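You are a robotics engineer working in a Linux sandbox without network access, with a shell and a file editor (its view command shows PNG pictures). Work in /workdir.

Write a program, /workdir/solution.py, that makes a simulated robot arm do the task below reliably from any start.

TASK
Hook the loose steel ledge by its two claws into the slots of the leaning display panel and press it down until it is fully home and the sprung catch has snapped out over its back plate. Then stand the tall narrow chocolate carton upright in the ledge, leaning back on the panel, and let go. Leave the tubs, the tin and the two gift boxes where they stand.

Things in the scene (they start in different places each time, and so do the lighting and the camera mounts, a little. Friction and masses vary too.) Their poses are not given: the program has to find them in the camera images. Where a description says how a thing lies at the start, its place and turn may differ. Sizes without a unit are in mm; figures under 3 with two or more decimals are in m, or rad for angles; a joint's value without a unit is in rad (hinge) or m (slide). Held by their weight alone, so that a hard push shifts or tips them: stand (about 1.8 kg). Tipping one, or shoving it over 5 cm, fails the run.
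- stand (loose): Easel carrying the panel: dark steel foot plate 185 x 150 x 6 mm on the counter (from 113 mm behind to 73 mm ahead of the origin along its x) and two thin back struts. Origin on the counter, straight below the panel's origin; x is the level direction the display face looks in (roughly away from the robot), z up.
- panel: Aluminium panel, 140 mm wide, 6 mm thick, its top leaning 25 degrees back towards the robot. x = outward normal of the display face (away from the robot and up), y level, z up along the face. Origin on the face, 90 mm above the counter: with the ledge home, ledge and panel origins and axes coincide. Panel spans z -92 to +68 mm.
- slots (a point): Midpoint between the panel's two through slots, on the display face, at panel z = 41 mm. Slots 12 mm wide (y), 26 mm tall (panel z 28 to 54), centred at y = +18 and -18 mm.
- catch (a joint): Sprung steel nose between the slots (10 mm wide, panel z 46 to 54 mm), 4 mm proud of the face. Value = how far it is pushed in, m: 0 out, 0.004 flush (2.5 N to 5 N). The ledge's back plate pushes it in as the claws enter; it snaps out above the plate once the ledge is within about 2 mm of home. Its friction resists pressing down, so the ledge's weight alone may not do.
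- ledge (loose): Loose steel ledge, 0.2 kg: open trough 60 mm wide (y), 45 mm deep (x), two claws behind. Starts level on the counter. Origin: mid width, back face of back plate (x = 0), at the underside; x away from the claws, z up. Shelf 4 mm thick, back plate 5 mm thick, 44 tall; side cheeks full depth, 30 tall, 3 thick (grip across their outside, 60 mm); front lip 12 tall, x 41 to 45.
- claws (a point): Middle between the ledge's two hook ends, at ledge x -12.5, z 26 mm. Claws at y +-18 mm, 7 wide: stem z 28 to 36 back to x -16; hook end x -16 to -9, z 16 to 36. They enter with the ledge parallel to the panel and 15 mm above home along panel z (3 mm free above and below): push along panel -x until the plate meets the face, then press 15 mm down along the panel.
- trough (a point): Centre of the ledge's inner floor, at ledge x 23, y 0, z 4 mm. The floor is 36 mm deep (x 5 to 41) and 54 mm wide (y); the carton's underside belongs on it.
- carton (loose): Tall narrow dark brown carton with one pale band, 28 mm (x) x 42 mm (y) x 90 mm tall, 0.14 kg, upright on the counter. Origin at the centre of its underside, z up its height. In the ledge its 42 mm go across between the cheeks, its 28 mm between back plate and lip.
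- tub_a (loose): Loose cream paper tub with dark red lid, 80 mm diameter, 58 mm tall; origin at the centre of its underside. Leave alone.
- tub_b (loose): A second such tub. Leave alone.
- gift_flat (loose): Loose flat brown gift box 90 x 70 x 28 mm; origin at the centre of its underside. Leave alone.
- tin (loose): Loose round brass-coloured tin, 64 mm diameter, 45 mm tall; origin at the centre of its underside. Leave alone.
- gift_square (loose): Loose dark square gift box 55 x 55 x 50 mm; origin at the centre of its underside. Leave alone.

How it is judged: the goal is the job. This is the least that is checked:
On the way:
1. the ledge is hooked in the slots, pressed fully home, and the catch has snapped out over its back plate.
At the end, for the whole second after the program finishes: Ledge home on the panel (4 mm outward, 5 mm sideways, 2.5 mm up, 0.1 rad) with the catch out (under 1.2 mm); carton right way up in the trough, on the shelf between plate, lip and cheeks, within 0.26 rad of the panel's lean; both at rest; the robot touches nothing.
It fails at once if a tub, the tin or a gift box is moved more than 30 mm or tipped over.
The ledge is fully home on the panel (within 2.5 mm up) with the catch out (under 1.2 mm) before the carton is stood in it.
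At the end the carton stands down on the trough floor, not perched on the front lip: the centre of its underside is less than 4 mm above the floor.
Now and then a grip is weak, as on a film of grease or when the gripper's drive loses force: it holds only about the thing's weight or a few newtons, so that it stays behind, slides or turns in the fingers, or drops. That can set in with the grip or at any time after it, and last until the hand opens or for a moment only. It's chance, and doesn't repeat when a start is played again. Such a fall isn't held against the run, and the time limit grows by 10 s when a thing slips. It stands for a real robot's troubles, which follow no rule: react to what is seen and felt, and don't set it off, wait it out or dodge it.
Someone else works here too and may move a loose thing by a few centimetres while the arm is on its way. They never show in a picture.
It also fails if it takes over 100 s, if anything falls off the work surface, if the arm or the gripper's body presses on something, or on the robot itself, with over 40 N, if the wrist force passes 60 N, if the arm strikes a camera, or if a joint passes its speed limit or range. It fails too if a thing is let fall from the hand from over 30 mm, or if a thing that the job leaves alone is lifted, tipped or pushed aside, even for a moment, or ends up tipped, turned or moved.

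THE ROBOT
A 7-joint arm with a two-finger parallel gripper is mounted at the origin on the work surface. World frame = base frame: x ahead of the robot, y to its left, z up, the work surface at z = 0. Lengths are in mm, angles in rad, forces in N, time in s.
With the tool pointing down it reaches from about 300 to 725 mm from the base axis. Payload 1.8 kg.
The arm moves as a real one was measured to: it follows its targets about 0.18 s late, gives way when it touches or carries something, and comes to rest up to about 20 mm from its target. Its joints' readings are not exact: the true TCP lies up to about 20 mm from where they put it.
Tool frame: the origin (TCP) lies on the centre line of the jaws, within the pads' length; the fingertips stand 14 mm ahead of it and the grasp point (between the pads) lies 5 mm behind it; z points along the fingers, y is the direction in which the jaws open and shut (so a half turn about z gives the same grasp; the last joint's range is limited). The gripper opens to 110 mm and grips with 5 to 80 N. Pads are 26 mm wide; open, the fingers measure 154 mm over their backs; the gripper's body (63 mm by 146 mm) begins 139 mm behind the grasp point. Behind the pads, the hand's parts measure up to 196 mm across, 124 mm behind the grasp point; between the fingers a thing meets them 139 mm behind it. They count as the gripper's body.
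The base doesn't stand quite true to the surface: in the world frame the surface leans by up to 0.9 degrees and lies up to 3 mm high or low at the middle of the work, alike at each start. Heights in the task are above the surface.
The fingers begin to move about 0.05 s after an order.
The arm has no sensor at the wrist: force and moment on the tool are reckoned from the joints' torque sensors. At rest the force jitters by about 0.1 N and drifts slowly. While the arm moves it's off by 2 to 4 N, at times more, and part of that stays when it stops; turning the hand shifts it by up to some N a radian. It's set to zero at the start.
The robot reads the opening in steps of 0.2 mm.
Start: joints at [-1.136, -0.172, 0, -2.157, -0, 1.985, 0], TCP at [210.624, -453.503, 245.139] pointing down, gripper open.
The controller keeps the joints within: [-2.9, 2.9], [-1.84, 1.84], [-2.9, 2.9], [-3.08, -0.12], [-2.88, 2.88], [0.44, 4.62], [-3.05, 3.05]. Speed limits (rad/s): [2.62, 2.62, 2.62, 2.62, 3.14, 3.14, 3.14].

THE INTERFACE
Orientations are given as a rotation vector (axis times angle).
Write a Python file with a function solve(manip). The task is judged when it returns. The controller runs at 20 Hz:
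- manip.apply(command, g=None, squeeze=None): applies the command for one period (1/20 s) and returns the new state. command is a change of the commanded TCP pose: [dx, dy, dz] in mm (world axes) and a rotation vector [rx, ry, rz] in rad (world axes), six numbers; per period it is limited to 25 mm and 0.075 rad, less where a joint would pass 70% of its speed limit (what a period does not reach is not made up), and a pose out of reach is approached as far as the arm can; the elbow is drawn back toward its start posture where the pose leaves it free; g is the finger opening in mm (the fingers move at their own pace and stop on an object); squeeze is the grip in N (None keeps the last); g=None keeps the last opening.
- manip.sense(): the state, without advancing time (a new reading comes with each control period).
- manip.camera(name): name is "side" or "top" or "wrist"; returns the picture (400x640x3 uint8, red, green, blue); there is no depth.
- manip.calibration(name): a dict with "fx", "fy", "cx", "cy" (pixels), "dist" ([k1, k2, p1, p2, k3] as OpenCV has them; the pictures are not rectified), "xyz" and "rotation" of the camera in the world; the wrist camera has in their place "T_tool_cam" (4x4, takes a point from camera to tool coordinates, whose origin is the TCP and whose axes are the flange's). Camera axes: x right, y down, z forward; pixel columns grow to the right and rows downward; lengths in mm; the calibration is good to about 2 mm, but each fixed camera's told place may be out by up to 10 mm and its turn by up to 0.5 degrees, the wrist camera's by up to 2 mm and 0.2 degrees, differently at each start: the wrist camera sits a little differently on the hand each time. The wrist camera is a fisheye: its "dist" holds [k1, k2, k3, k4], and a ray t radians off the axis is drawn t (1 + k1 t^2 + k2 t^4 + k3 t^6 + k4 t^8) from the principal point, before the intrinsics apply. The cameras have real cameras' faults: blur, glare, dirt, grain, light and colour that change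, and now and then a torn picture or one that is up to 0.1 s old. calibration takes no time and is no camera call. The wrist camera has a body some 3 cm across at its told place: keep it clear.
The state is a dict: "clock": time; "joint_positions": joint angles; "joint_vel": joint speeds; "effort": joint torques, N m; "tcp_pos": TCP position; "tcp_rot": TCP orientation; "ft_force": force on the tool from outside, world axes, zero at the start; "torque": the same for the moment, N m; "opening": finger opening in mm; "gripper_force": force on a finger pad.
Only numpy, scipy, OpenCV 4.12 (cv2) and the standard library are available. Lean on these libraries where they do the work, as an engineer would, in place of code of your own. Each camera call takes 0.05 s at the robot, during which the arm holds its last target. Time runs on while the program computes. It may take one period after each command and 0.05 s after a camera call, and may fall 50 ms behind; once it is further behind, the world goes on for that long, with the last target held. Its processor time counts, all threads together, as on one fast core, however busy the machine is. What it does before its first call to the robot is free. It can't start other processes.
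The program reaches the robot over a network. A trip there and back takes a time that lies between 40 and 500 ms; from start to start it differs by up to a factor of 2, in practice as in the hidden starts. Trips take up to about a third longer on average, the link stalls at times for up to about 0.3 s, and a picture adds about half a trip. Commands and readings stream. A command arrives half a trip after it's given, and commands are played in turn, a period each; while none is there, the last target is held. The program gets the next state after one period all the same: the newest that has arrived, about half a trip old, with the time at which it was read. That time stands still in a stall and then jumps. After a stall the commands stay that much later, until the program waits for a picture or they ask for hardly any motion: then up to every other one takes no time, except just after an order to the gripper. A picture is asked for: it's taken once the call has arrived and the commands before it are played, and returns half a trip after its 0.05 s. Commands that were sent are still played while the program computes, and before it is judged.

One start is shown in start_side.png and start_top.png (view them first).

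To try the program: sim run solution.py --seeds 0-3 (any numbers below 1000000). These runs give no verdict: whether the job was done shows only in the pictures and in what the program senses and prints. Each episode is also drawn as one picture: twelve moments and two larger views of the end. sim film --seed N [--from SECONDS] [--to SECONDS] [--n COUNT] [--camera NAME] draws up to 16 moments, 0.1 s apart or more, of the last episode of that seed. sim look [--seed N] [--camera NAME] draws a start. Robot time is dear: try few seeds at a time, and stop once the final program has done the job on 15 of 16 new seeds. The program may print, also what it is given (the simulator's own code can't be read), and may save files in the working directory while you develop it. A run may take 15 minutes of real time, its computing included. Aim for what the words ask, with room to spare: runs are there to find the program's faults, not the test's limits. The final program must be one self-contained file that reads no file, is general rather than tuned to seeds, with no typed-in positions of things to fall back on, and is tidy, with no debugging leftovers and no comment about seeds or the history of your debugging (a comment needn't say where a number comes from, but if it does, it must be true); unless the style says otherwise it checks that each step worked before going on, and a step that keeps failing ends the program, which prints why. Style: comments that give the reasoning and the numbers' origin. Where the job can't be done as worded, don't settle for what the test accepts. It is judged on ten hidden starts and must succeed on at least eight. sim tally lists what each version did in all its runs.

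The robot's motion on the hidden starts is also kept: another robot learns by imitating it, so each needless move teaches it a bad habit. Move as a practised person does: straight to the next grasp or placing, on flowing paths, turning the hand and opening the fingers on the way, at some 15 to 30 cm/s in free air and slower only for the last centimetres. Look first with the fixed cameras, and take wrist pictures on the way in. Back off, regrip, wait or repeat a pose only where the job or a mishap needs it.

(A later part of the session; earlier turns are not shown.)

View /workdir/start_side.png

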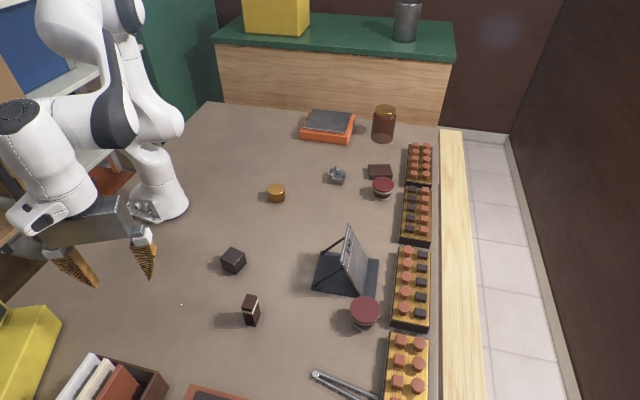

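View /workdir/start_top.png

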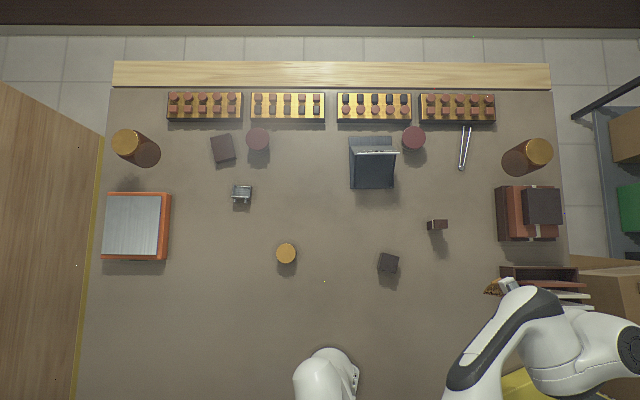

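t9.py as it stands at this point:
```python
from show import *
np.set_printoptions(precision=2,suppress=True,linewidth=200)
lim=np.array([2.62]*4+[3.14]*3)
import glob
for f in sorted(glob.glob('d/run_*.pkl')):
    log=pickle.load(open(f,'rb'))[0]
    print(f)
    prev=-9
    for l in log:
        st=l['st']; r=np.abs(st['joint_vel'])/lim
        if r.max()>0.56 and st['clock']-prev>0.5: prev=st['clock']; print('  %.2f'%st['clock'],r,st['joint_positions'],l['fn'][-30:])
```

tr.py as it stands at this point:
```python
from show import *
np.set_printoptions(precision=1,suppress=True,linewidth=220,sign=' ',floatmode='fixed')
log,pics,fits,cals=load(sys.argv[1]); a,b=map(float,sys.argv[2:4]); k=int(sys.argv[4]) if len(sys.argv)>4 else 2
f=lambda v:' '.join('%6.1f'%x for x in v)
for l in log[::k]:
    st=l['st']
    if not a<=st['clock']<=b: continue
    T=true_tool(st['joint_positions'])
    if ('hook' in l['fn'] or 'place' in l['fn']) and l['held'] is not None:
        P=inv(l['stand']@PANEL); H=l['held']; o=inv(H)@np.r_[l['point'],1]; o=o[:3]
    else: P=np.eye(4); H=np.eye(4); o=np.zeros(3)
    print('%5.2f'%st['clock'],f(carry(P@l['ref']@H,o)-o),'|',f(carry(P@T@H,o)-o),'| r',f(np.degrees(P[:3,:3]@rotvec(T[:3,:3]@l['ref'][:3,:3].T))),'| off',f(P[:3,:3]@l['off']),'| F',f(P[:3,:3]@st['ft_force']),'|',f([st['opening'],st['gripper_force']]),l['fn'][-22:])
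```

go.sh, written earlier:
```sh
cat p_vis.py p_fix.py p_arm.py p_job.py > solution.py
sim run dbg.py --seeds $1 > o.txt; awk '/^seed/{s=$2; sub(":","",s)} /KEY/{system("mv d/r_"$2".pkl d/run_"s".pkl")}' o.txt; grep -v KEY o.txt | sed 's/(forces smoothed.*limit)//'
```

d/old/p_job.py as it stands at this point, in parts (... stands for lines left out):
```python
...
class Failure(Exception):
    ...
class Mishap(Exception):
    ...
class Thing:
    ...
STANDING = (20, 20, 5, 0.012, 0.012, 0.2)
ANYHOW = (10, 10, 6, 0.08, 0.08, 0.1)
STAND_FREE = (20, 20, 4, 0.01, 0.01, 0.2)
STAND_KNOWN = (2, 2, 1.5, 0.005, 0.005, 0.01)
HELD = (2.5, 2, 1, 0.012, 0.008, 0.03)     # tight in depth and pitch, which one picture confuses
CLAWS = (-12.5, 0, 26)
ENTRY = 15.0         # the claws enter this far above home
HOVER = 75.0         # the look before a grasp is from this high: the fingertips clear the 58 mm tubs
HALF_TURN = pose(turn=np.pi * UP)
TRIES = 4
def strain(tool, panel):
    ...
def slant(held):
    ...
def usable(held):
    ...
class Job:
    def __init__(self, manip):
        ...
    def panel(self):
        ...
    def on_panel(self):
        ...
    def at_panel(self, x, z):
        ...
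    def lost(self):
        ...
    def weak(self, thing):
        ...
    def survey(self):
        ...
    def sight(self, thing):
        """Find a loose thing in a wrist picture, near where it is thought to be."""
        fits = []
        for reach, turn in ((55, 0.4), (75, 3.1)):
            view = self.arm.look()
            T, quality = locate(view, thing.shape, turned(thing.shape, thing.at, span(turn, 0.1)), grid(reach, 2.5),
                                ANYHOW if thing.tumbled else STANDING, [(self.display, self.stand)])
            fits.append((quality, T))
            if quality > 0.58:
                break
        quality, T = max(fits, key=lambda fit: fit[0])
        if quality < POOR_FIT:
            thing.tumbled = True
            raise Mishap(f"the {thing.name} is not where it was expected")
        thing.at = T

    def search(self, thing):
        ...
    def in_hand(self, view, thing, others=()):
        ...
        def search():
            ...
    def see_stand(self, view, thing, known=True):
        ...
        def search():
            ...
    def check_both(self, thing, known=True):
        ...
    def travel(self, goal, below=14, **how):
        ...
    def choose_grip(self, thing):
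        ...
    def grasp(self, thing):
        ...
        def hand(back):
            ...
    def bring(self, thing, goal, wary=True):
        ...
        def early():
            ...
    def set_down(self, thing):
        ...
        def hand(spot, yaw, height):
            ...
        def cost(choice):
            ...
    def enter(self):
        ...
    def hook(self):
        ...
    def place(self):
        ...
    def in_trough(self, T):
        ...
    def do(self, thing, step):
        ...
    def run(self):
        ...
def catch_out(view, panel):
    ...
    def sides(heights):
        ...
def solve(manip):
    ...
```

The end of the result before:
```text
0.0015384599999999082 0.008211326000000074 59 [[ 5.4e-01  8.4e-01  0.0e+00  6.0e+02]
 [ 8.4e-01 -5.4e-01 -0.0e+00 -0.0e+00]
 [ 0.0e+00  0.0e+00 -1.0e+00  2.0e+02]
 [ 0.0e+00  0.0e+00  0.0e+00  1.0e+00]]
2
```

```bash
cd /workdir && python - <<'E'
s=open('p_job.py').read()
s=s.replace('''        fits = []
        for reach, turn in''','''        fits, spread = [], ANYHOW if thing.tumbled or thing.at[2, 2] < 0.99 else STANDING
        for reach, turn in''').replace('''                                ANYHOW if thing.tumbled else STANDING, [(self.display, self.stand)])''','''                                spread, [(self.display, self.stand)])''')
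open('p_job.py','w').write(s)
E
sh go.sh 11-12; cp o.txt o1.txt; sh go.sh 14-14
```

```text
seed 11: ran (71.35 s, 5.04 s of it while the program computed)
  peaks : {'wrist_N': 15.97, 'joint_speed': 0.58}
  printed:
          find_ledge [345.6 278.1] 3.49
          find_stand [572.2  96.5] 1.59
          find_carton [ 495. -409.] 2.80
      5.2 2 LEDGE [361.  284.5   3.9] [  0.2   0.2 -80.3] q=0.71 96ms 
    INJECT 8.15 [393.6 259.4 130.7]
    8.7 s, ledge: it has slipped out of the fingers
     11.3 3 LEDGE [478.7 164.2  11.7] [   0.7    2.3 -169.9] q=0.52 502ms 
     11.9 3 LEDGE [475.6 163.7  10. ] [55.6 -1.3 10. ] q=0.58 648ms 
     12.4 3 LEDGE [474.8 163.9  43.7] [ -54.1   -1.  -170.3] q=0.57 468ms 
     12.9 3 LEDGE [434.7 157.8  33. ] [  26.2   -0.3 -170.2] q=0.66 656ms 
     14.7 4 LEDGE [432.9 158.8  29. ] [  26.5   -0.4 -170.5] q=0.58 61ms 
    17.2 s, ledge: the ledge has to be stood up first
     20.9 5 LEDGE [357.3 280.4  75. ] [ 57.3  -0.8 124.3] q=0.63 77ms held [-24.3   1.   -8.2] 146.8
     29.7 6 LEDGE [379.1 229.8  14.7] [ -0.4  -2.8 123.8] q=0.48 558ms 
     30.3 6 LEDGE [358.2 261.7  12.9] [ 53.1  -2.4 123.4] q=0.50 794ms 
     30.7 6 LEDGE [354.  265.   49.7] [-57.3   1.2 -57.1] q=0.90 595ms 
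     31.2 6 LEDGE [353.5 265.6  44.7] [  8.3   1.8 122.9] q=0.64 452ms 
     33.5 7 LEDGE [350.5 272.3  51.2] [-57.2   0.7 -56.6] q=0.63 80ms 
    35.6 s, ledge: the ledge has to be stood up first
     38.6 8 LEDGE [366.1 273.1  57.7] [  1.4  -0.2 -53.9] q=0.71 16ms held [-28.    2.4  -8.8] 57.8
     45.5 9 LEDGE [358.9 266.8   4.3] [ -0.5   0.1 -53.5] q=0.67 96ms 
     50.2 10 LEDGE [602.4  86.1 166.6] [ 23.    0.1 -17.2] q=0.78 18ms held [-21.    1.5  17.7] 0.8
     50.3 10 STAND [587.5  95.1   4.5] [  0.6   0.3 -16.5] q=0.77 100ms rel [47.2 -3.6 57.4] [-0.5  1.9 -0.6]
     51.8 11 LEDGE [604.3  90.6 118.8] [ 23.5  -1.  -16.2] q=0.74 13ms held [-21.    1.6  17.7] 0.8
     51.8 11 STAND [587.8  94.9   5.3] [  0.7   0.3 -16.5] q=0.83 11ms rel [26.6  1.2 13.3] [-1.   1.5  0.9]
     55.8 12 LEDGE [586.3  91.8  95.5] [ 24.5  -0.4 -16.2] q=0.67 18ms held [-21.1   1.5  17.3] 1.1
     55.8 12 STAND [588.4  94.4   5.5] [  0.8   0.2 -16.3] q=0.75 14ms rel [ 0.1 -2.8 -0. ] [-0.5  0.6  0.4]
          catch_out True
     59.5 13 CARTON [ 508.  -418.5    3. ] [ 0.5 -0.1 47.1] q=0.84 51ms 
     65.2 14 CARTON [591.6  84.1 168.3] [ 22.9  -0.4 -15.1] q=0.75 15ms held [-1.9  2.4 72.3] 1.0
     65.2 14 STAND [587.   95.2   6.3] [  1.    0.3 -16.5] q=0.69 23ms rel [39.7 -8.6 60.8] [0.  2.4 1.6]
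     68.3 15 CARTON [604.2  86.9 106.7] [ 24.9  -0.6 -16.4] q=0.69 16ms held [-1.5  2.1 72.2] 0.8
     68.3 15 STAND [587.9  94.6   6.2] [  0.5   0.1 -16.2] q=0.73 24ms rel [21.3 -2.7  1.5] [-0.7 -0.2  0.2]
     69.9 16 CARTON [602.7  85.7 106.3] [ 24.8  -0.2 -16.7] q=0.85 13ms 
    Done: the ledge is home and the carton stands in it.
seed 12: ran (62.67 s, 1.91 s of it while the program computed)
  peaks : {'wrist_N': 14.04, 'joint_speed': 0.73}
  printed:
          find_ledge [ 501.4 -368.8] 4.11
          find_stand [700.4 105.4] 1.55
          find_carton [531. 294.] 2.97
      3.9 2 LEDGE [ 505.1 -383.7    6. ] [ 0.  -0.1 65.9] q=0.71 98ms 
      9.2 3 LEDGE [732.2  92.3 170.8] [ 22.8  -0.5 -11.7] q=0.68 14ms held [-18.4   0.7  19.8] 0.2
      9.2 3 STAND [706.5  97.9   9.8] [  0.3   0.8 -11.4] q=0.81 59ms rel [54.6  1.9 52.8] [-1.3  1.9  0.3]
     11.4 4 LEDGE [724.4  91.7 122.9] [ 23.4  -0.3 -10.5] q=0.73 14ms held [-18.6   0.8  20.3] 0.3
     11.4 4 STAND [707.   99.3  10.9] [  0.4   1.2 -11.1] q=0.74 11ms rel [26.9 -1.9 11.6] [-1.1  1.3  1.2]
     14.6 5 LEDGE [705.7  96.1 100.2] [ 24.5   1.  -10.6] q=0.63 126ms held [-18.6   0.9  20.2] 0.3
     14.6 5 STAND [706.4  99.9  10.5] [  0.3   1.3 -11.1] q=0.67 15ms rel [ 0.4 -1.9 -0.4] [0.  0.  0.5]
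          catch_out True
     17.5 6 CARTON [534.7 288.4   8.4] [ 0.8  0.1 21.3] q=0.79 52ms 
    INJECT 20.15 [560.4 283.9 157.6]
    20.7 s, carton: it has slipped out of the fingers
     22.9 7 CARTON [625.6 158.1   6.2] [   3.2    3.2 -106.4] q=0.30 370ms 
     23.1 7 CARTON [621.6 280.4  27.4] [-57.3  -0.1  63.2] q=0.74 328ms 
     23.5 7 CARTON [629.2 279.1  13.9] [  0.4  57.2 160.1] q=0.59 533ms 
     25.3 8 CARTON [622.  281.4  24.2] [-57.3  -0.6  63.2] q=0.75 51ms 
    27.2 s, carton: the carton has to be stood up first
     29.4 9 CARTON [560.  252.8  71.5] [-57.3   1.1 123.7] q=0.75 15ms held [-65.4   1.3  -2.5] 94.0
     35.4 10 CARTON [556.3 248.5  23.6] [-57.3  -1.2 124.5] q=0.82 87ms 
    37.2 s, carton: the carton has to be stood up first
     40.2 11 CARTON [541.3 292.8  58.8] [ -2.   -0.7 111.7] q=0.75 11ms held [-55.8   0.7  41.3] 61.6
     51.8 12 CARTON [526.1 293.    6.9] [  0.   -0.3 112.7] q=0.79 47ms 
     56.2 13 CARTON [712.5  86.5 174.7] [ 23.6   2.3 -13.7] q=0.74 14ms held [-1.  -2.7 71.5] 0.3
     56.3 13 STAND [704.1  99.4   8. ] [  0.8   1.1 -11. ] q=0.66 138ms rel [44.3 -7.8 64. ] [-0.1  1.5 -3. ]
     59.5 14 CARTON [721.5  89.7 108.5] [ 24.6   1.2 -12.8] q=0.65 81ms held [-1.  -0.5 71.4] 0.3
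     59.6 14 STAND [704.9 101.2   6.5] [  0.1   0.8 -10.9] q=0.64 124ms rel [22.1 -6.8  3. ] [-0.4 -0.4 -1.9]
     61.3 15 CARTON [717.4  92.7 107.2] [ 22.8   0.4 -11.3] q=0.66 56ms 
    Done: the ledge is home and the carton stands in it.
seed 11 drawn, picture: /workdir/pics/film_51_11.png
seed 12 drawn, picture: /workdir/pics/film_51_12.png
2 run
seed 14: ran (26.6 s, 1.23 s of it while the program computed)
  peaks : {'wrist_N': 10.85, 'joint_speed': 0.6}
  printed:
          find_ledge [582.4 266.1] 3.69
          find_stand [600.4  30.6] 1.56
          find_carton [ 410. -212.] 2.23
      6.1 2 LEDGE [589.1 257.7   7.2] [   0.3   -0.3 -107.3] q=0.79 104ms 
     10.7 3 LEDGE [638.   35.5 168.5] [22.3  0.5 11.2] q=0.76 18ms held [-21.6   1.   18.8] 1.1
     10.7 3 STAND [605.   19.6   7.5] [ 0.1 -0.1 12.3] q=0.81 89ms rel [62.6  8.3 49.1] [ 0.1  2.2 -1.2]
     12.4 4 LEDGE [619.8  22.9 119.9] [22.6  0.3 11.9] q=0.76 19ms held [-21.8   0.9  18.9] 1.1
     12.4 4 STAND [605.7  20.2   8.2] [ 0.4  0.1 12.3] q=0.80 16ms rel [22.8 -0.3 13.3] [-0.   2.2 -0.5]
     14.9 5 LEDGE [606.2  20.7  94.7] [24.   0.1 12.2] q=0.66 100ms held [-21.9   0.9  19.2] 1.3
     14.9 5 STAND [605.9  20.7   7.9] [ 0.5  0.2 12.4] q=0.81 12ms rel [-0.5  0.1 -3.3] [-0.2  0.6 -0.2]
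          catch_out True
     18.4 6 CARTON [ 414.3 -228.4    4.5] [ 0.3 -0.1 31.6] q=0.80 97ms 
     23.3 7 CARTON [617.2  18.  169.9] [23.2  0.  12.6] q=0.70 12ms held [ 4.4  2.4 69.8] -1.5
     23.3 7 STAND [606.2  19.9   7.4] [ 0.4  0.2 12.2] q=0.73 20ms rel [41.  -3.5 60.9] [0.  1.5 0.5]
    INJECT 23.425 [591.6   9.  237.4]
    23.9 s, carton: it has slipped out of the fingers
     25.2 8 CARTON [625.6  21.2 112.2] [23.4 -1.  11.7] q=0.68 10ms 
    Done: the ledge is home and the carton stands in it.
seed 14 drawn, picture: /workdir/pics/film_52_14.png
1 run
```

View /workdir/pics/film_51_12.png

```bash
cd /workdir && python t9.py | tail -22; python tr.py 12 39.5 52 5; python tr.py 11 20.5 29 5
```

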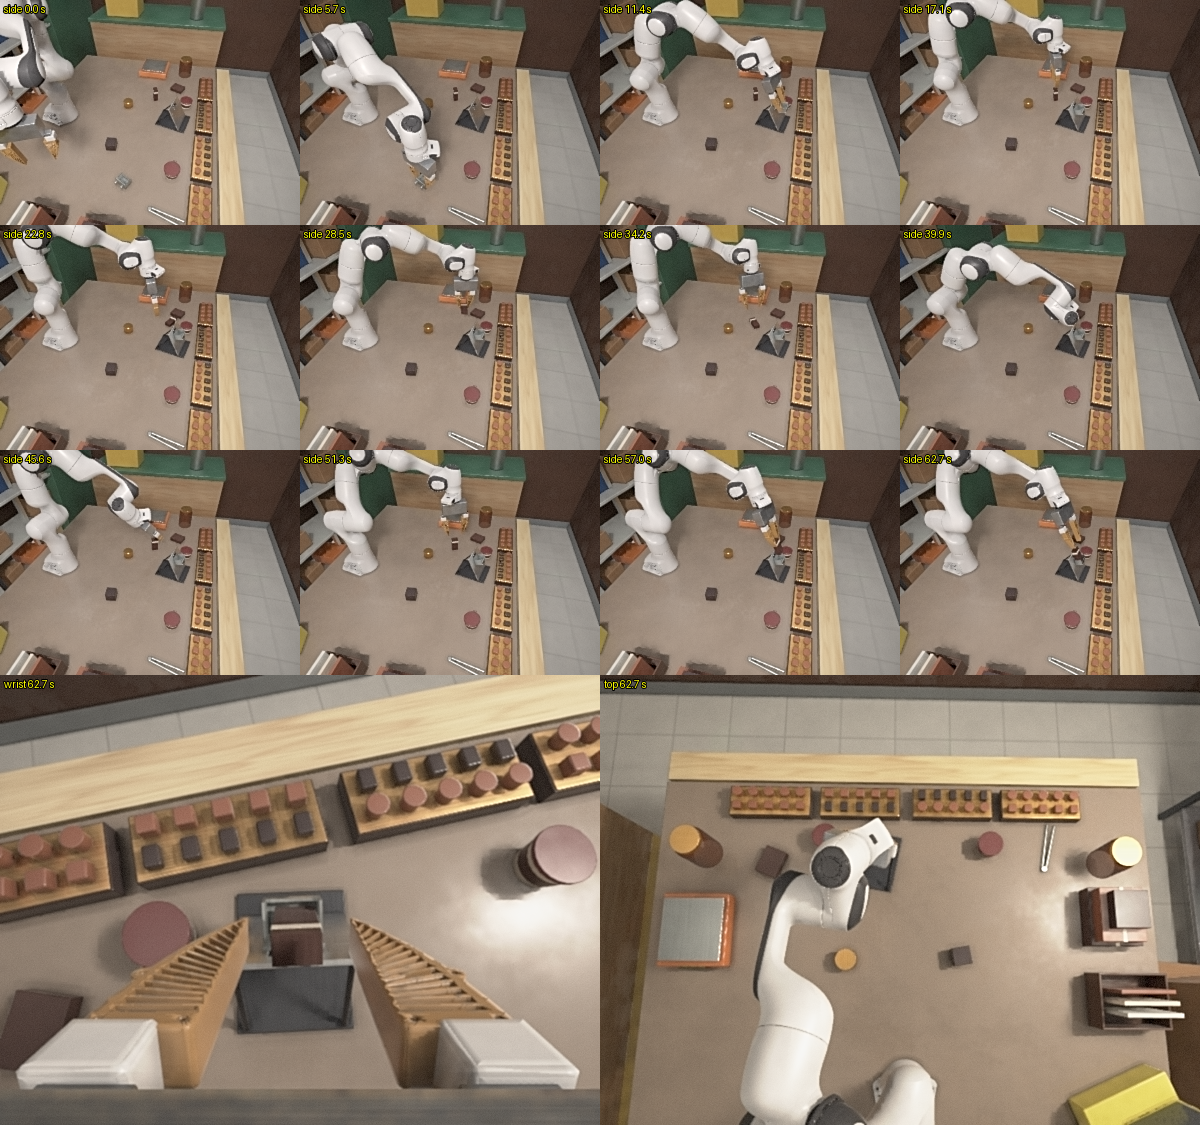

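```text
d/run_10.pkl
d/run_11.pkl
  18.37 [0.   0.31 0.13 0.24 0.28 0.08 0.57] [ 0.37 -0.05  0.01 -2.47 -0.17  2.55  0.6 ] set_down/bring/travel/follow
  27.16 [0.04 0.38 0.19 0.17 0.08 0.09 0.56] [ 1.27 -0.46 -0.3  -2.7  -0.91  2.28  1.72] search/travel/follow
d/run_12.pkl
  45.62 [0.15 0.17 0.16 0.16 0.07 0.4  0.6 ] [-0.11 -0.06  0.43 -2.46  1.25  2.71 -1.72] grasp/travel/follow
  46.17 [0.41 0.05 0.41 0.01 0.44 0.   0.69] [-0.31 -0.17  0.79 -2.55  0.58  2.95 -0.52] grasp/travel/follow
d/run_13.pkl
  44.42 [0.14 0.16 0.09 0.37 0.58 0.32 0.28] [-0.3   0.27 -0.11 -2.06  0.8   2.58 -1.54] set_down/bring/travel/follow
  44.97 [0.02 0.   0.02 0.03 0.7  0.   0.57] [-0.39  0.18 -0.04 -2.29  1.98  2.85 -2.37] set_down/bring/travel/follow
  52.52 [0.06 0.13 0.07 0.11 0.51 0.35 0.6 ] [-0.2   0.08 -0.27 -2.51  2.45  2.81 -2.76] search/travel/follow
  53.07 [0.03 0.03 0.   0.05 0.7  0.   0.68] [-0.15 -0.02 -0.23 -2.51  1.35  3.   -1.57] search/travel/follow
d/run_14.pkl
  9.86 [0.09 0.11 0.08 0.21 0.14 0.25 0.58] [ 0.14  0.09  0.07 -2.1  -0.27  2.49  0.64] hook/enter/bring/travel/follow
d/run_5.pkl
d/run_6.pkl
d/run_7.pkl
d/run_8.pkl
d/run_9.pkl
39.70  538.2  277.7  128.6 |  540.6  279.5  119.8 | r   -1.3   -0.3   -0.2 | off    2.6    6.1    1.3 | F   -0.1    1.6   -0.1 |   39.1   30.0 set_down/bring/settle
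40.36  538.1  277.8  124.7 |  543.5  283.8  129.3 | r   -0.1   -0.8   -0.1 | off    1.0    4.5    1.8 | F   -1.6    0.2   -3.2 |   39.1   30.0 set_down/move/follow
40.62  537.6  278.3  101.9 |  542.6  281.2  128.7 | r   -0.9   -1.1   -0.0 | off   -0.6    2.9    1.7 | F   -1.7    1.9    0.4 |   39.1   30.0 set_down/move/follow
40.86  537.2  278.7   86.3 |  537.3  278.7  116.3 | r   -1.0    0.1   -0.1 | off   -1.3    2.2    1.7 | F    0.7    2.9   -0.3 |   39.1   30.0 set_down/move/follow
41.11  537.2  278.7   85.7 |  532.8  278.9   93.4 | r   -0.3    1.1   -0.3 | off   -0.5    2.0    1.6 | F   -1.1   -0.3   -1.6 |   39.1   30.0 set_down/settle
41.37  537.2  278.7   85.7 |  531.8  280.1   89.4 | r   -0.1    1.2   -0.2 | off    1.1    1.4    1.2 | F    1.1    1.2   -1.4 |   39.1   30.0 set_down/settle
41.61  537.2  278.7   80.4 |  534.4  279.2   92.0 | r   -0.0    0.6    0.0 | off    1.8    1.1    0.5 | F   -2.2    1.9   -2.2 |   39.1   30.0 set_down/press
41.85  537.2  278.7   78.0 |  535.3  277.8   89.0 | r   -0.1    0.5    0.0 | off    1.8    1.1    0.5 | F   -1.3    1.3    0.5 |   39.1   30.0 set_down/press
42.11  537.2  278.7   72.6 |  534.4  278.9   84.1 | r   -0.1    0.7    0.0 | off    1.8    1.1    0.5 | F   -2.8    2.2    0.2 |   39.1   30.0 set_down/press
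42.36  537.2  278.7   69.0 |  534.2  278.9   79.9 | r   -0.2    0.7   -0.0 | off    1.8    1.1    0.5 | F   -0.2    1.8    2.4 |   39.1   30.0 set_down/press
42.62  537.2  278.7   66.3 |  533.8  278.7   78.3 | r   -0.1    0.7    0.1 | off    1.8    1.1    0.5 | F   -3.1    0.7    3.1 |   39.1   30.0 set_down/press
42.86  537.2  278.7   65.9 |  533.8  278.5   77.9 | r   -0.1    0.6    0.2 | off    1.8    1.1    0.5 | F   -3.3    0.4    2.9 |   39.1   30.0 set_down/press
43.11  533.8  278.5   77.9 |  533.7  278.3   77.9 | r   -0.0    0.5    0.2 | off    1.8    1.1    0.5 | F   -2.7   -0.0    1.0 |   39.1   30.0 set_down/release
43.36  534.0  277.8   78.3 |  534.1  279.8   80.8 | r    0.4    0.4    0.2 | off    1.8    0.9    0.4 | F    1.0   -0.1   -1.1 |   67.0    0.0 set_down/move/follow
43.61  541.4  260.1   88.7 |  534.5  280.0   82.1 | r    0.6    0.4    0.2 | off    1.4   -0.2   -0.6 | F    0.0    1.5    0.2 |   69.8    0.0 set_down/move/follow
43.87  552.1  234.1  103.9 |  537.7  269.4   81.6 | r    0.1    0.1    0.1 | off    1.2   -0.6   -1.2 | F   -4.5    5.4    1.1 |   69.8    0.0 set_down/move/follow
44.11  554.0  229.7  106.5 |  548.3  245.6   94.9 | r    0.5   -0.7    0.2 | off    1.1   -0.3   -0.8 | F   -0.7    3.6   -1.8 |   69.8    0.0 grasp/travel/follow
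44.36  553.9  229.7  115.8 |  556.9  229.5  105.1 | r    1.1   -0.9    1.2 | off    0.2   -0.1   -0.1 | F   -2.4    1.0    1.9 |   84.0    0.0 grasp/travel/follow
44.62  553.8  230.2  138.3 |  557.3  230.2  106.9 | r    4.1    0.3   11.0 | off   -0.9    0.2    0.1 | F    1.0    2.4   -1.3 |   87.0    0.0 grasp/travel/follow
44.87  553.4  231.1  150.9 |  568.2  233.3  124.9 | r    8.8    0.3   22.1 | off   -1.8   -0.2    0.1 | F   -0.5   -0.8   -0.6 |   87.0    0.0 grasp/travel/follow
45.11  552.7  232.9  159.9 |  577.9  237.7  148.0 | r   10.5   -2.4   25.4 | off   -2.9   -1.3   -0.0 | F    0.4   -0.0    0.2 |   87.0    0.0 grasp/travel/follow
45.36  550.3  238.7  166.1 |  567.9  240.2  156.7 | r    8.5   -3.9   25.6 | off   -4.3   -2.7   -0.2 | F    1.1   -0.8   -0.0 |   87.0    0.0 grasp/travel/follow
45.62  547.3  246.1  166.4 |  551.2  242.2  160.4 | r    5.1   -3.8   22.4 | off   -5.8   -4.2    0.9 | F    1.4    1.5    1.5 |   87.0    0.0 grasp/travel/follow
45.85  545.0  252.0  166.3 |  538.3  247.9  164.5 | r    3.6   -3.8   21.4 | off   -4.9   -4.3    2.3 | F    0.2    0.1    0.5 |   87.0    0.0 grasp/travel/follow
46.12  542.7  257.4  165.8 |  537.6  248.8  166.1 | r    2.9   -4.3   21.7 | off   -3.3   -3.1    2.8 | F    0.3   -0.4   -0.8 |   87.0    0.0 grasp/travel/follow
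46.37  541.1  261.5  165.2 |  539.0  253.2  165.6 | r    2.2   -5.1   19.1 | off   -1.7   -1.9    2.9 | F   -1.0   -0.7   -0.9 |   87.0    0.0 grasp/travel/follow
46.60  540.1  263.9  164.7 |  536.6  259.8  165.6 | r    1.9   -4.1   15.3 | off   -0.0   -1.0    3.2 | F   -3.8   -0.5    1.5 |   87.0    0.0 grasp/travel/follow
46.75  539.3  266.0  164.1 |  537.4  260.5  166.8 | r    1.5   -4.6   15.8 | off    1.3   -0.3    2.7 | F   -2.8   -0.3   -1.6 |   87.0    0.0 grasp/travel/follow
47.09  538.4  268.1  163.5 |  539.7  260.2  167.7 | r    0.8   -4.9   14.8 | off    1.9    0.2    2.0 | F   -1.8   -0.7   -1.3 |   87.0    0.0 grasp/travel/follow
47.37  537.6  270.2  162.7 |  539.0  259.8  164.7 | r    0.2   -5.2   15.2 | off    2.4    0.9    1.7 | F   -2.3   -0.3    2.1 |   87.0    0.0 grasp/travel/follow
47.62  536.8  272.2  161.8 |  537.6  263.7  161.7 | r   -0.1   -5.2   15.2 | off    3.2    2.3    2.5 | F   -0.4   -0.9    0.4 |   87.0    0.0 grasp/travel/follow
47.86  535.9  274.2  160.8 |  537.6  269.2  163.4 | r    1.1   -5.0   15.9 | off    3.7    3.5    3.4 | F   -2.4   -1.4   -0.3 |   87.0    0.0 grasp/travel/follow
48.12  535.2  276.1  159.7 |  535.6  275.8  166.7 | r    2.0   -4.7   15.5 | off    3.9    3.1    2.2 | F   -1.3   -2.0    1.2 |   87.0    0.0 grasp/travel/follow
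48.36  534.5  277.9  158.6 |  534.1  277.8  165.6 | r    1.5   -4.8   15.6 | off    4.5    2.0    0.8 | F   -1.1   -1.5    1.0 |   87.0    0.0 grasp/travel/follow
48.61  533.8  279.5  157.3 |  534.0  275.3  160.9 | r    0.8   -4.9   15.3 | off    5.3    1.3   -0.6 | F   -1.8    1.0    2.0 |   87.0    0.0 grasp/travel/follow
48.87  533.2  281.1  156.0 |  534.7  273.7  158.2 | r    0.3   -5.0   14.9 | off    5.9    2.2   -0.6 | F   -1.9    0.3    1.9 |   87.0    0.0 grasp/travel/follow
49.10  532.6  282.6  154.6 |  534.8  275.1  157.0 | r   -0.1   -5.1   15.0 | off    5.9    3.7    0.3 | F   -2.2   -1.1    0.2 |   87.0    0.0 grasp/travel/follow
49.37  532.0  284.0  153.0 |  534.3  278.9  157.7 | r   -0.6   -5.1   14.6 | off    5.4    4.9    0.7 | F   -1.8    0.8    1.0 |   87.0    0.0 grasp/travel/follow
49.60  531.4  285.4  151.4 |  533.1  282.2  157.5 | r   -1.1   -5.2   14.8 | off    5.1    5.2    0.4 | F   -3.1   -0.5    1.3 |   87.0    0.0 grasp/travel/follow
49.87  530.9  286.6  149.7 |  531.9  284.0  154.9 | r   -1.4   -5.2   14.4 | off    5.1    4.9   -0.6 | F   -2.4   -1.4    0.8 |   87.0    0.0 grasp/travel/follow
50.11  530.6  287.6  148.4 |  531.4  284.3  151.8 | r   -1.6   -5.1   13.6 | off    5.3    5.0   -1.3 | F   -2.2    0.2    1.0 |   87.0    0.0 grasp/travel/follow
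50.37  530.5  287.8  148.0 |  531.7  284.2  148.6 | r   -0.8   -4.6   10.1 | off    5.1    6.0   -1.2 | F   -1.4    0.2    1.8 |   87.0    0.0 grasp/travel/follow
50.61  530.5  287.8  148.0 |  531.8  285.9  147.1 | r   -0.1   -4.2    7.3 | off    4.7    6.8   -0.9 | F   -1.9   -1.3    0.2 |   87.0    0.0 grasp/settle
50.86  530.5  287.8  148.0 |  531.5  288.9  147.0 | r    0.1   -4.2    6.6 | off    3.9    7.1   -0.2 | F   -3.7   -0.7    1.4 |   87.0    0.0 grasp/settle
51.12  530.5  287.8  148.0 |  529.6  290.5  147.3 | r    0.2   -3.6    5.8 | off    3.4    6.1    0.5 | F   -2.4   -1.4   -0.5 |   87.0    0.0 grasp/settle
51.37  530.5  287.8  148.0 |  528.5  288.3  150.1 | r    0.2   -2.1    3.5 | off    4.3    5.0    0.4 | F   -1.5    1.0   -0.5 |   87.0    0.0 grasp/settle
51.98  530.0  288.2  147.0 |  533.9  283.7  149.9 | r   -0.3   -0.1   -0.4 | off    4.3    5.8   -0.9 | F   -2.2    0.6    1.0 |   87.0    0.0 grasp/move/follow
20.95  364.0  262.8   94.4 |  367.3  265.2   95.0 | r   -0.5   -0.4   -0.4 | off    2.2    0.9   -0.1 | F   -3.2    3.0   -2.5 |   57.9   50.0 set_down/move/follow
21.21  364.5  262.7   82.3 |  367.6  264.8   95.5 | r   -0.5   -0.5   -0.5 | off    0.7   -0.3   -0.5 | F   -1.1    3.8   -0.6 |   57.9   50.0 set_down/move/follow
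21.45  365.6  262.4   55.9 |  368.0  263.9   89.1 | r   -0.4   -0.5   -0.3 | off   -0.6   -1.0   -0.6 | F   -0.8    2.3    0.1 |   57.9   50.0 set_down/move/follow
21.70  365.9  262.4   48.3 |  366.9  261.6   69.1 | r   -0.5    0.4    0.4 | off   -1.2   -1.1   -0.6 | F   -0.9    4.4    0.5 |   57.9   50.0 set_down/move/follow
21.95  365.9  262.4   48.3 |  366.4  258.3   52.4 | r   -1.0    0.8    0.6 | off   -1.8   -0.2   -0.6 | F   -2.8    3.4   -1.1 |   57.9   50.0 set_down/settle
22.20  365.9  262.4   43.0 |  365.7  259.3   51.6 | r   -1.0    0.5    0.5 | off   -1.9    0.5   -0.8 | F   -0.5    2.1   -0.7 |   57.9   50.0 set_down/press
22.45  365.9  262.4   38.8 |  365.5  261.3   50.3 | r   -0.7    0.2    0.6 | off   -1.9    0.5   -0.8 | F    0.8    3.1   -0.3 |   57.9   50.0 set_down/press
22.70  365.9  262.4   35.1 |  366.3  260.5   46.2 | r   -0.6    0.2    0.5 | off   -1.9    0.5   -0.8 | F   -0.5    2.8    0.1 |   57.9   50.0 set_down/press
22.96  365.9  262.4   31.8 |  366.3  260.3   43.0 | r   -0.6    0.2    0.4 | off   -1.9    0.5   -0.8 | F   -0.7    1.3   -0.2 |   57.9   50.0 set_down/press
23.21  365.9  262.4   28.3 |  365.9  260.2   39.4 | r   -0.6    0.1    0.4 | off   -1.9    0.5   -0.8 | F   -1.9    1.2    0.2 |   57.9   50.0 set_down/press
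23.44  365.9  262.4   24.9 |  365.8  260.0   36.3 | r   -0.6    0.1    0.4 | off   -1.9    0.5   -0.8 | F   -0.7    3.3   -0.6 |   57.9   50.0 set_down/press
23.69  365.9  262.4   21.4 |  365.7  259.8   32.8 | r   -0.5    0.1    0.4 | off   -1.9    0.5   -0.8 | F   -0.9    3.1   -0.3 |   57.9   50.0 set_down/press
23.95  365.9  262.4   18.3 |  365.4  259.5   29.5 | r   -0.5    0.1    0.4 | off   -1.9    0.5   -0.8 | F   -1.6    2.7   -1.5 |   57.9   50.0 set_down/press
24.21  365.9  262.4   18.3 |  365.2  259.2   26.0 | r   -0.5    0.1    0.4 | off   -1.9    0.5   -0.8 | F   -1.1    3.6   -0.2 |   57.9   50.0 set_down/press
24.45  365.9  262.4   18.3 |  365.2  258.9   24.5 | r   -0.5    0.0    0.4 | off   -1.9    0.5   -0.8 | F   -3.1    3.1    0.9 |   57.9   50.0 set_down/press
24.69  365.2  258.9   24.5 |  365.1  259.3   24.9 | r   -0.4   -0.2    0.3 | off   -1.9    0.5   -0.8 | F   -3.5    2.0   -0.3 |   57.9   50.0 set_down/release
24.96  364.8  259.5   25.0 |  367.1  258.4   26.8 | r   -0.5   -0.6    0.2 | off   -2.1    0.5   -0.9 | F   -2.0    2.2   -1.5 |   86.6    0.0 set_down/move/follow
25.21  354.6  274.7   36.9 |  367.6  258.1   27.9 | r   -0.6   -0.8    0.1 | off   -3.3    0.9   -2.0 | F   -1.1    0.2   -1.1 |   87.9    0.0 set_down/move/follow
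25.45  339.8  296.9   54.4 |  360.4  264.3   27.0 | r   -0.1   -0.5    0.1 | off   -3.6    1.2   -2.6 | F   -2.6    0.8   -0.3 |   87.9    0.0 set_down/move/follow
25.70  337.3  300.7   57.5 |  345.7  289.4   38.6 | r    0.4   -0.6    0.3 | off   -2.9    0.7   -1.8 | F   -4.0    3.0    0.4 |   87.9    0.0 search/travel/follow
25.95  337.3  300.6   69.3 |  338.3  305.6   50.9 | r    0.2   -1.1   -0.4 | off   -2.4   -0.5   -0.5 | F   -0.7    2.9    0.7 |  102.4    0.0 search/travel/follow
26.21  337.1  299.6  104.3 |  341.1  304.7   55.2 | r   -3.5   -3.9   -9.9 | off   -2.8   -1.7   -0.3 | F   -3.1    2.4   -1.6 |  109.9    0.0 search/travel/follow
26.45  336.7  296.4  137.1 |  343.2  307.3   79.3 | r   -8.2   -9.3  -22.8 | off   -3.1   -2.1   -0.3 | F   -2.0    3.5   -0.8 |  109.9    0.0 search/travel/follow
26.70  335.9  289.6  166.6 |  346.2  315.8  119.3 | r   -6.7  -12.3  -25.4 | off   -3.2   -2.3   -0.4 | F   -2.8    2.4   -1.0 |  109.9    0.0 search/travel/follow
26.95  334.3  277.4  188.2 |  346.3  303.6  155.7 | r   -3.6  -10.4  -22.8 | off   -3.4   -2.6   -0.9 | F   -2.4    0.6    0.5 |  109.9    0.0 search/travel/follow
27.21  332.1  260.0  200.3 |  346.3  280.3  184.5 | r   -1.5   -8.6  -18.6 | off   -3.8   -3.0   -1.4 | F   -1.1    1.3    1.3 |  109.9    0.0 search/travel/follow
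27.44  329.3  238.5  205.2 |  338.4  263.7  197.9 | r    0.6   -8.4  -18.6 | off   -4.4   -2.7   -1.5 | F    0.9    1.6    0.5 |  109.9    0.0 search/travel/follow
27.70  327.5  224.0  205.7 |  331.7  247.3  203.2 | r    2.4   -5.9  -13.7 | off   -5.0   -2.5   -1.8 | F    2.2    1.8    1.7 |  109.9    0.0 search/travel/follow
27.94  327.3  222.3  205.7 |  324.0  229.3  203.7 | r    1.3   -1.6   -4.4 | off   -4.4   -2.5   -1.2 | F    1.6   -0.0    0.4 |  109.9    0.0 search/settle
28.20  327.3  222.3  205.7 |  322.5  224.7  206.0 | r    1.1   -0.1   -0.6 | off   -3.1   -2.9   -0.7 | F    0.2    1.8    0.7 |  109.9    0.0 search/settle
28.45  327.3  222.3  205.7 |  322.9  220.2  207.1 | r    0.4    0.1   -0.3 | off   -1.4   -3.1   -1.3 | F   -1.1    2.5    1.2 |  109.9    0.0 search/settle
28.71  327.3  222.3  205.7 |  323.0  216.1  206.3 | r   -0.3    0.4   -0.4 | off    0.4   -1.6   -2.0 | F    1.5    1.9    0.6 |  109.9    0.0 search/settle
28.94  327.3  222.3  205.7 |  324.4  217.9  205.2 | r   -0.3    0.4   -0.4 | off    2.0    0.2   -2.1 | F   -0.2   -0.7    2.5 |  109.9    0.0 search/settle
```

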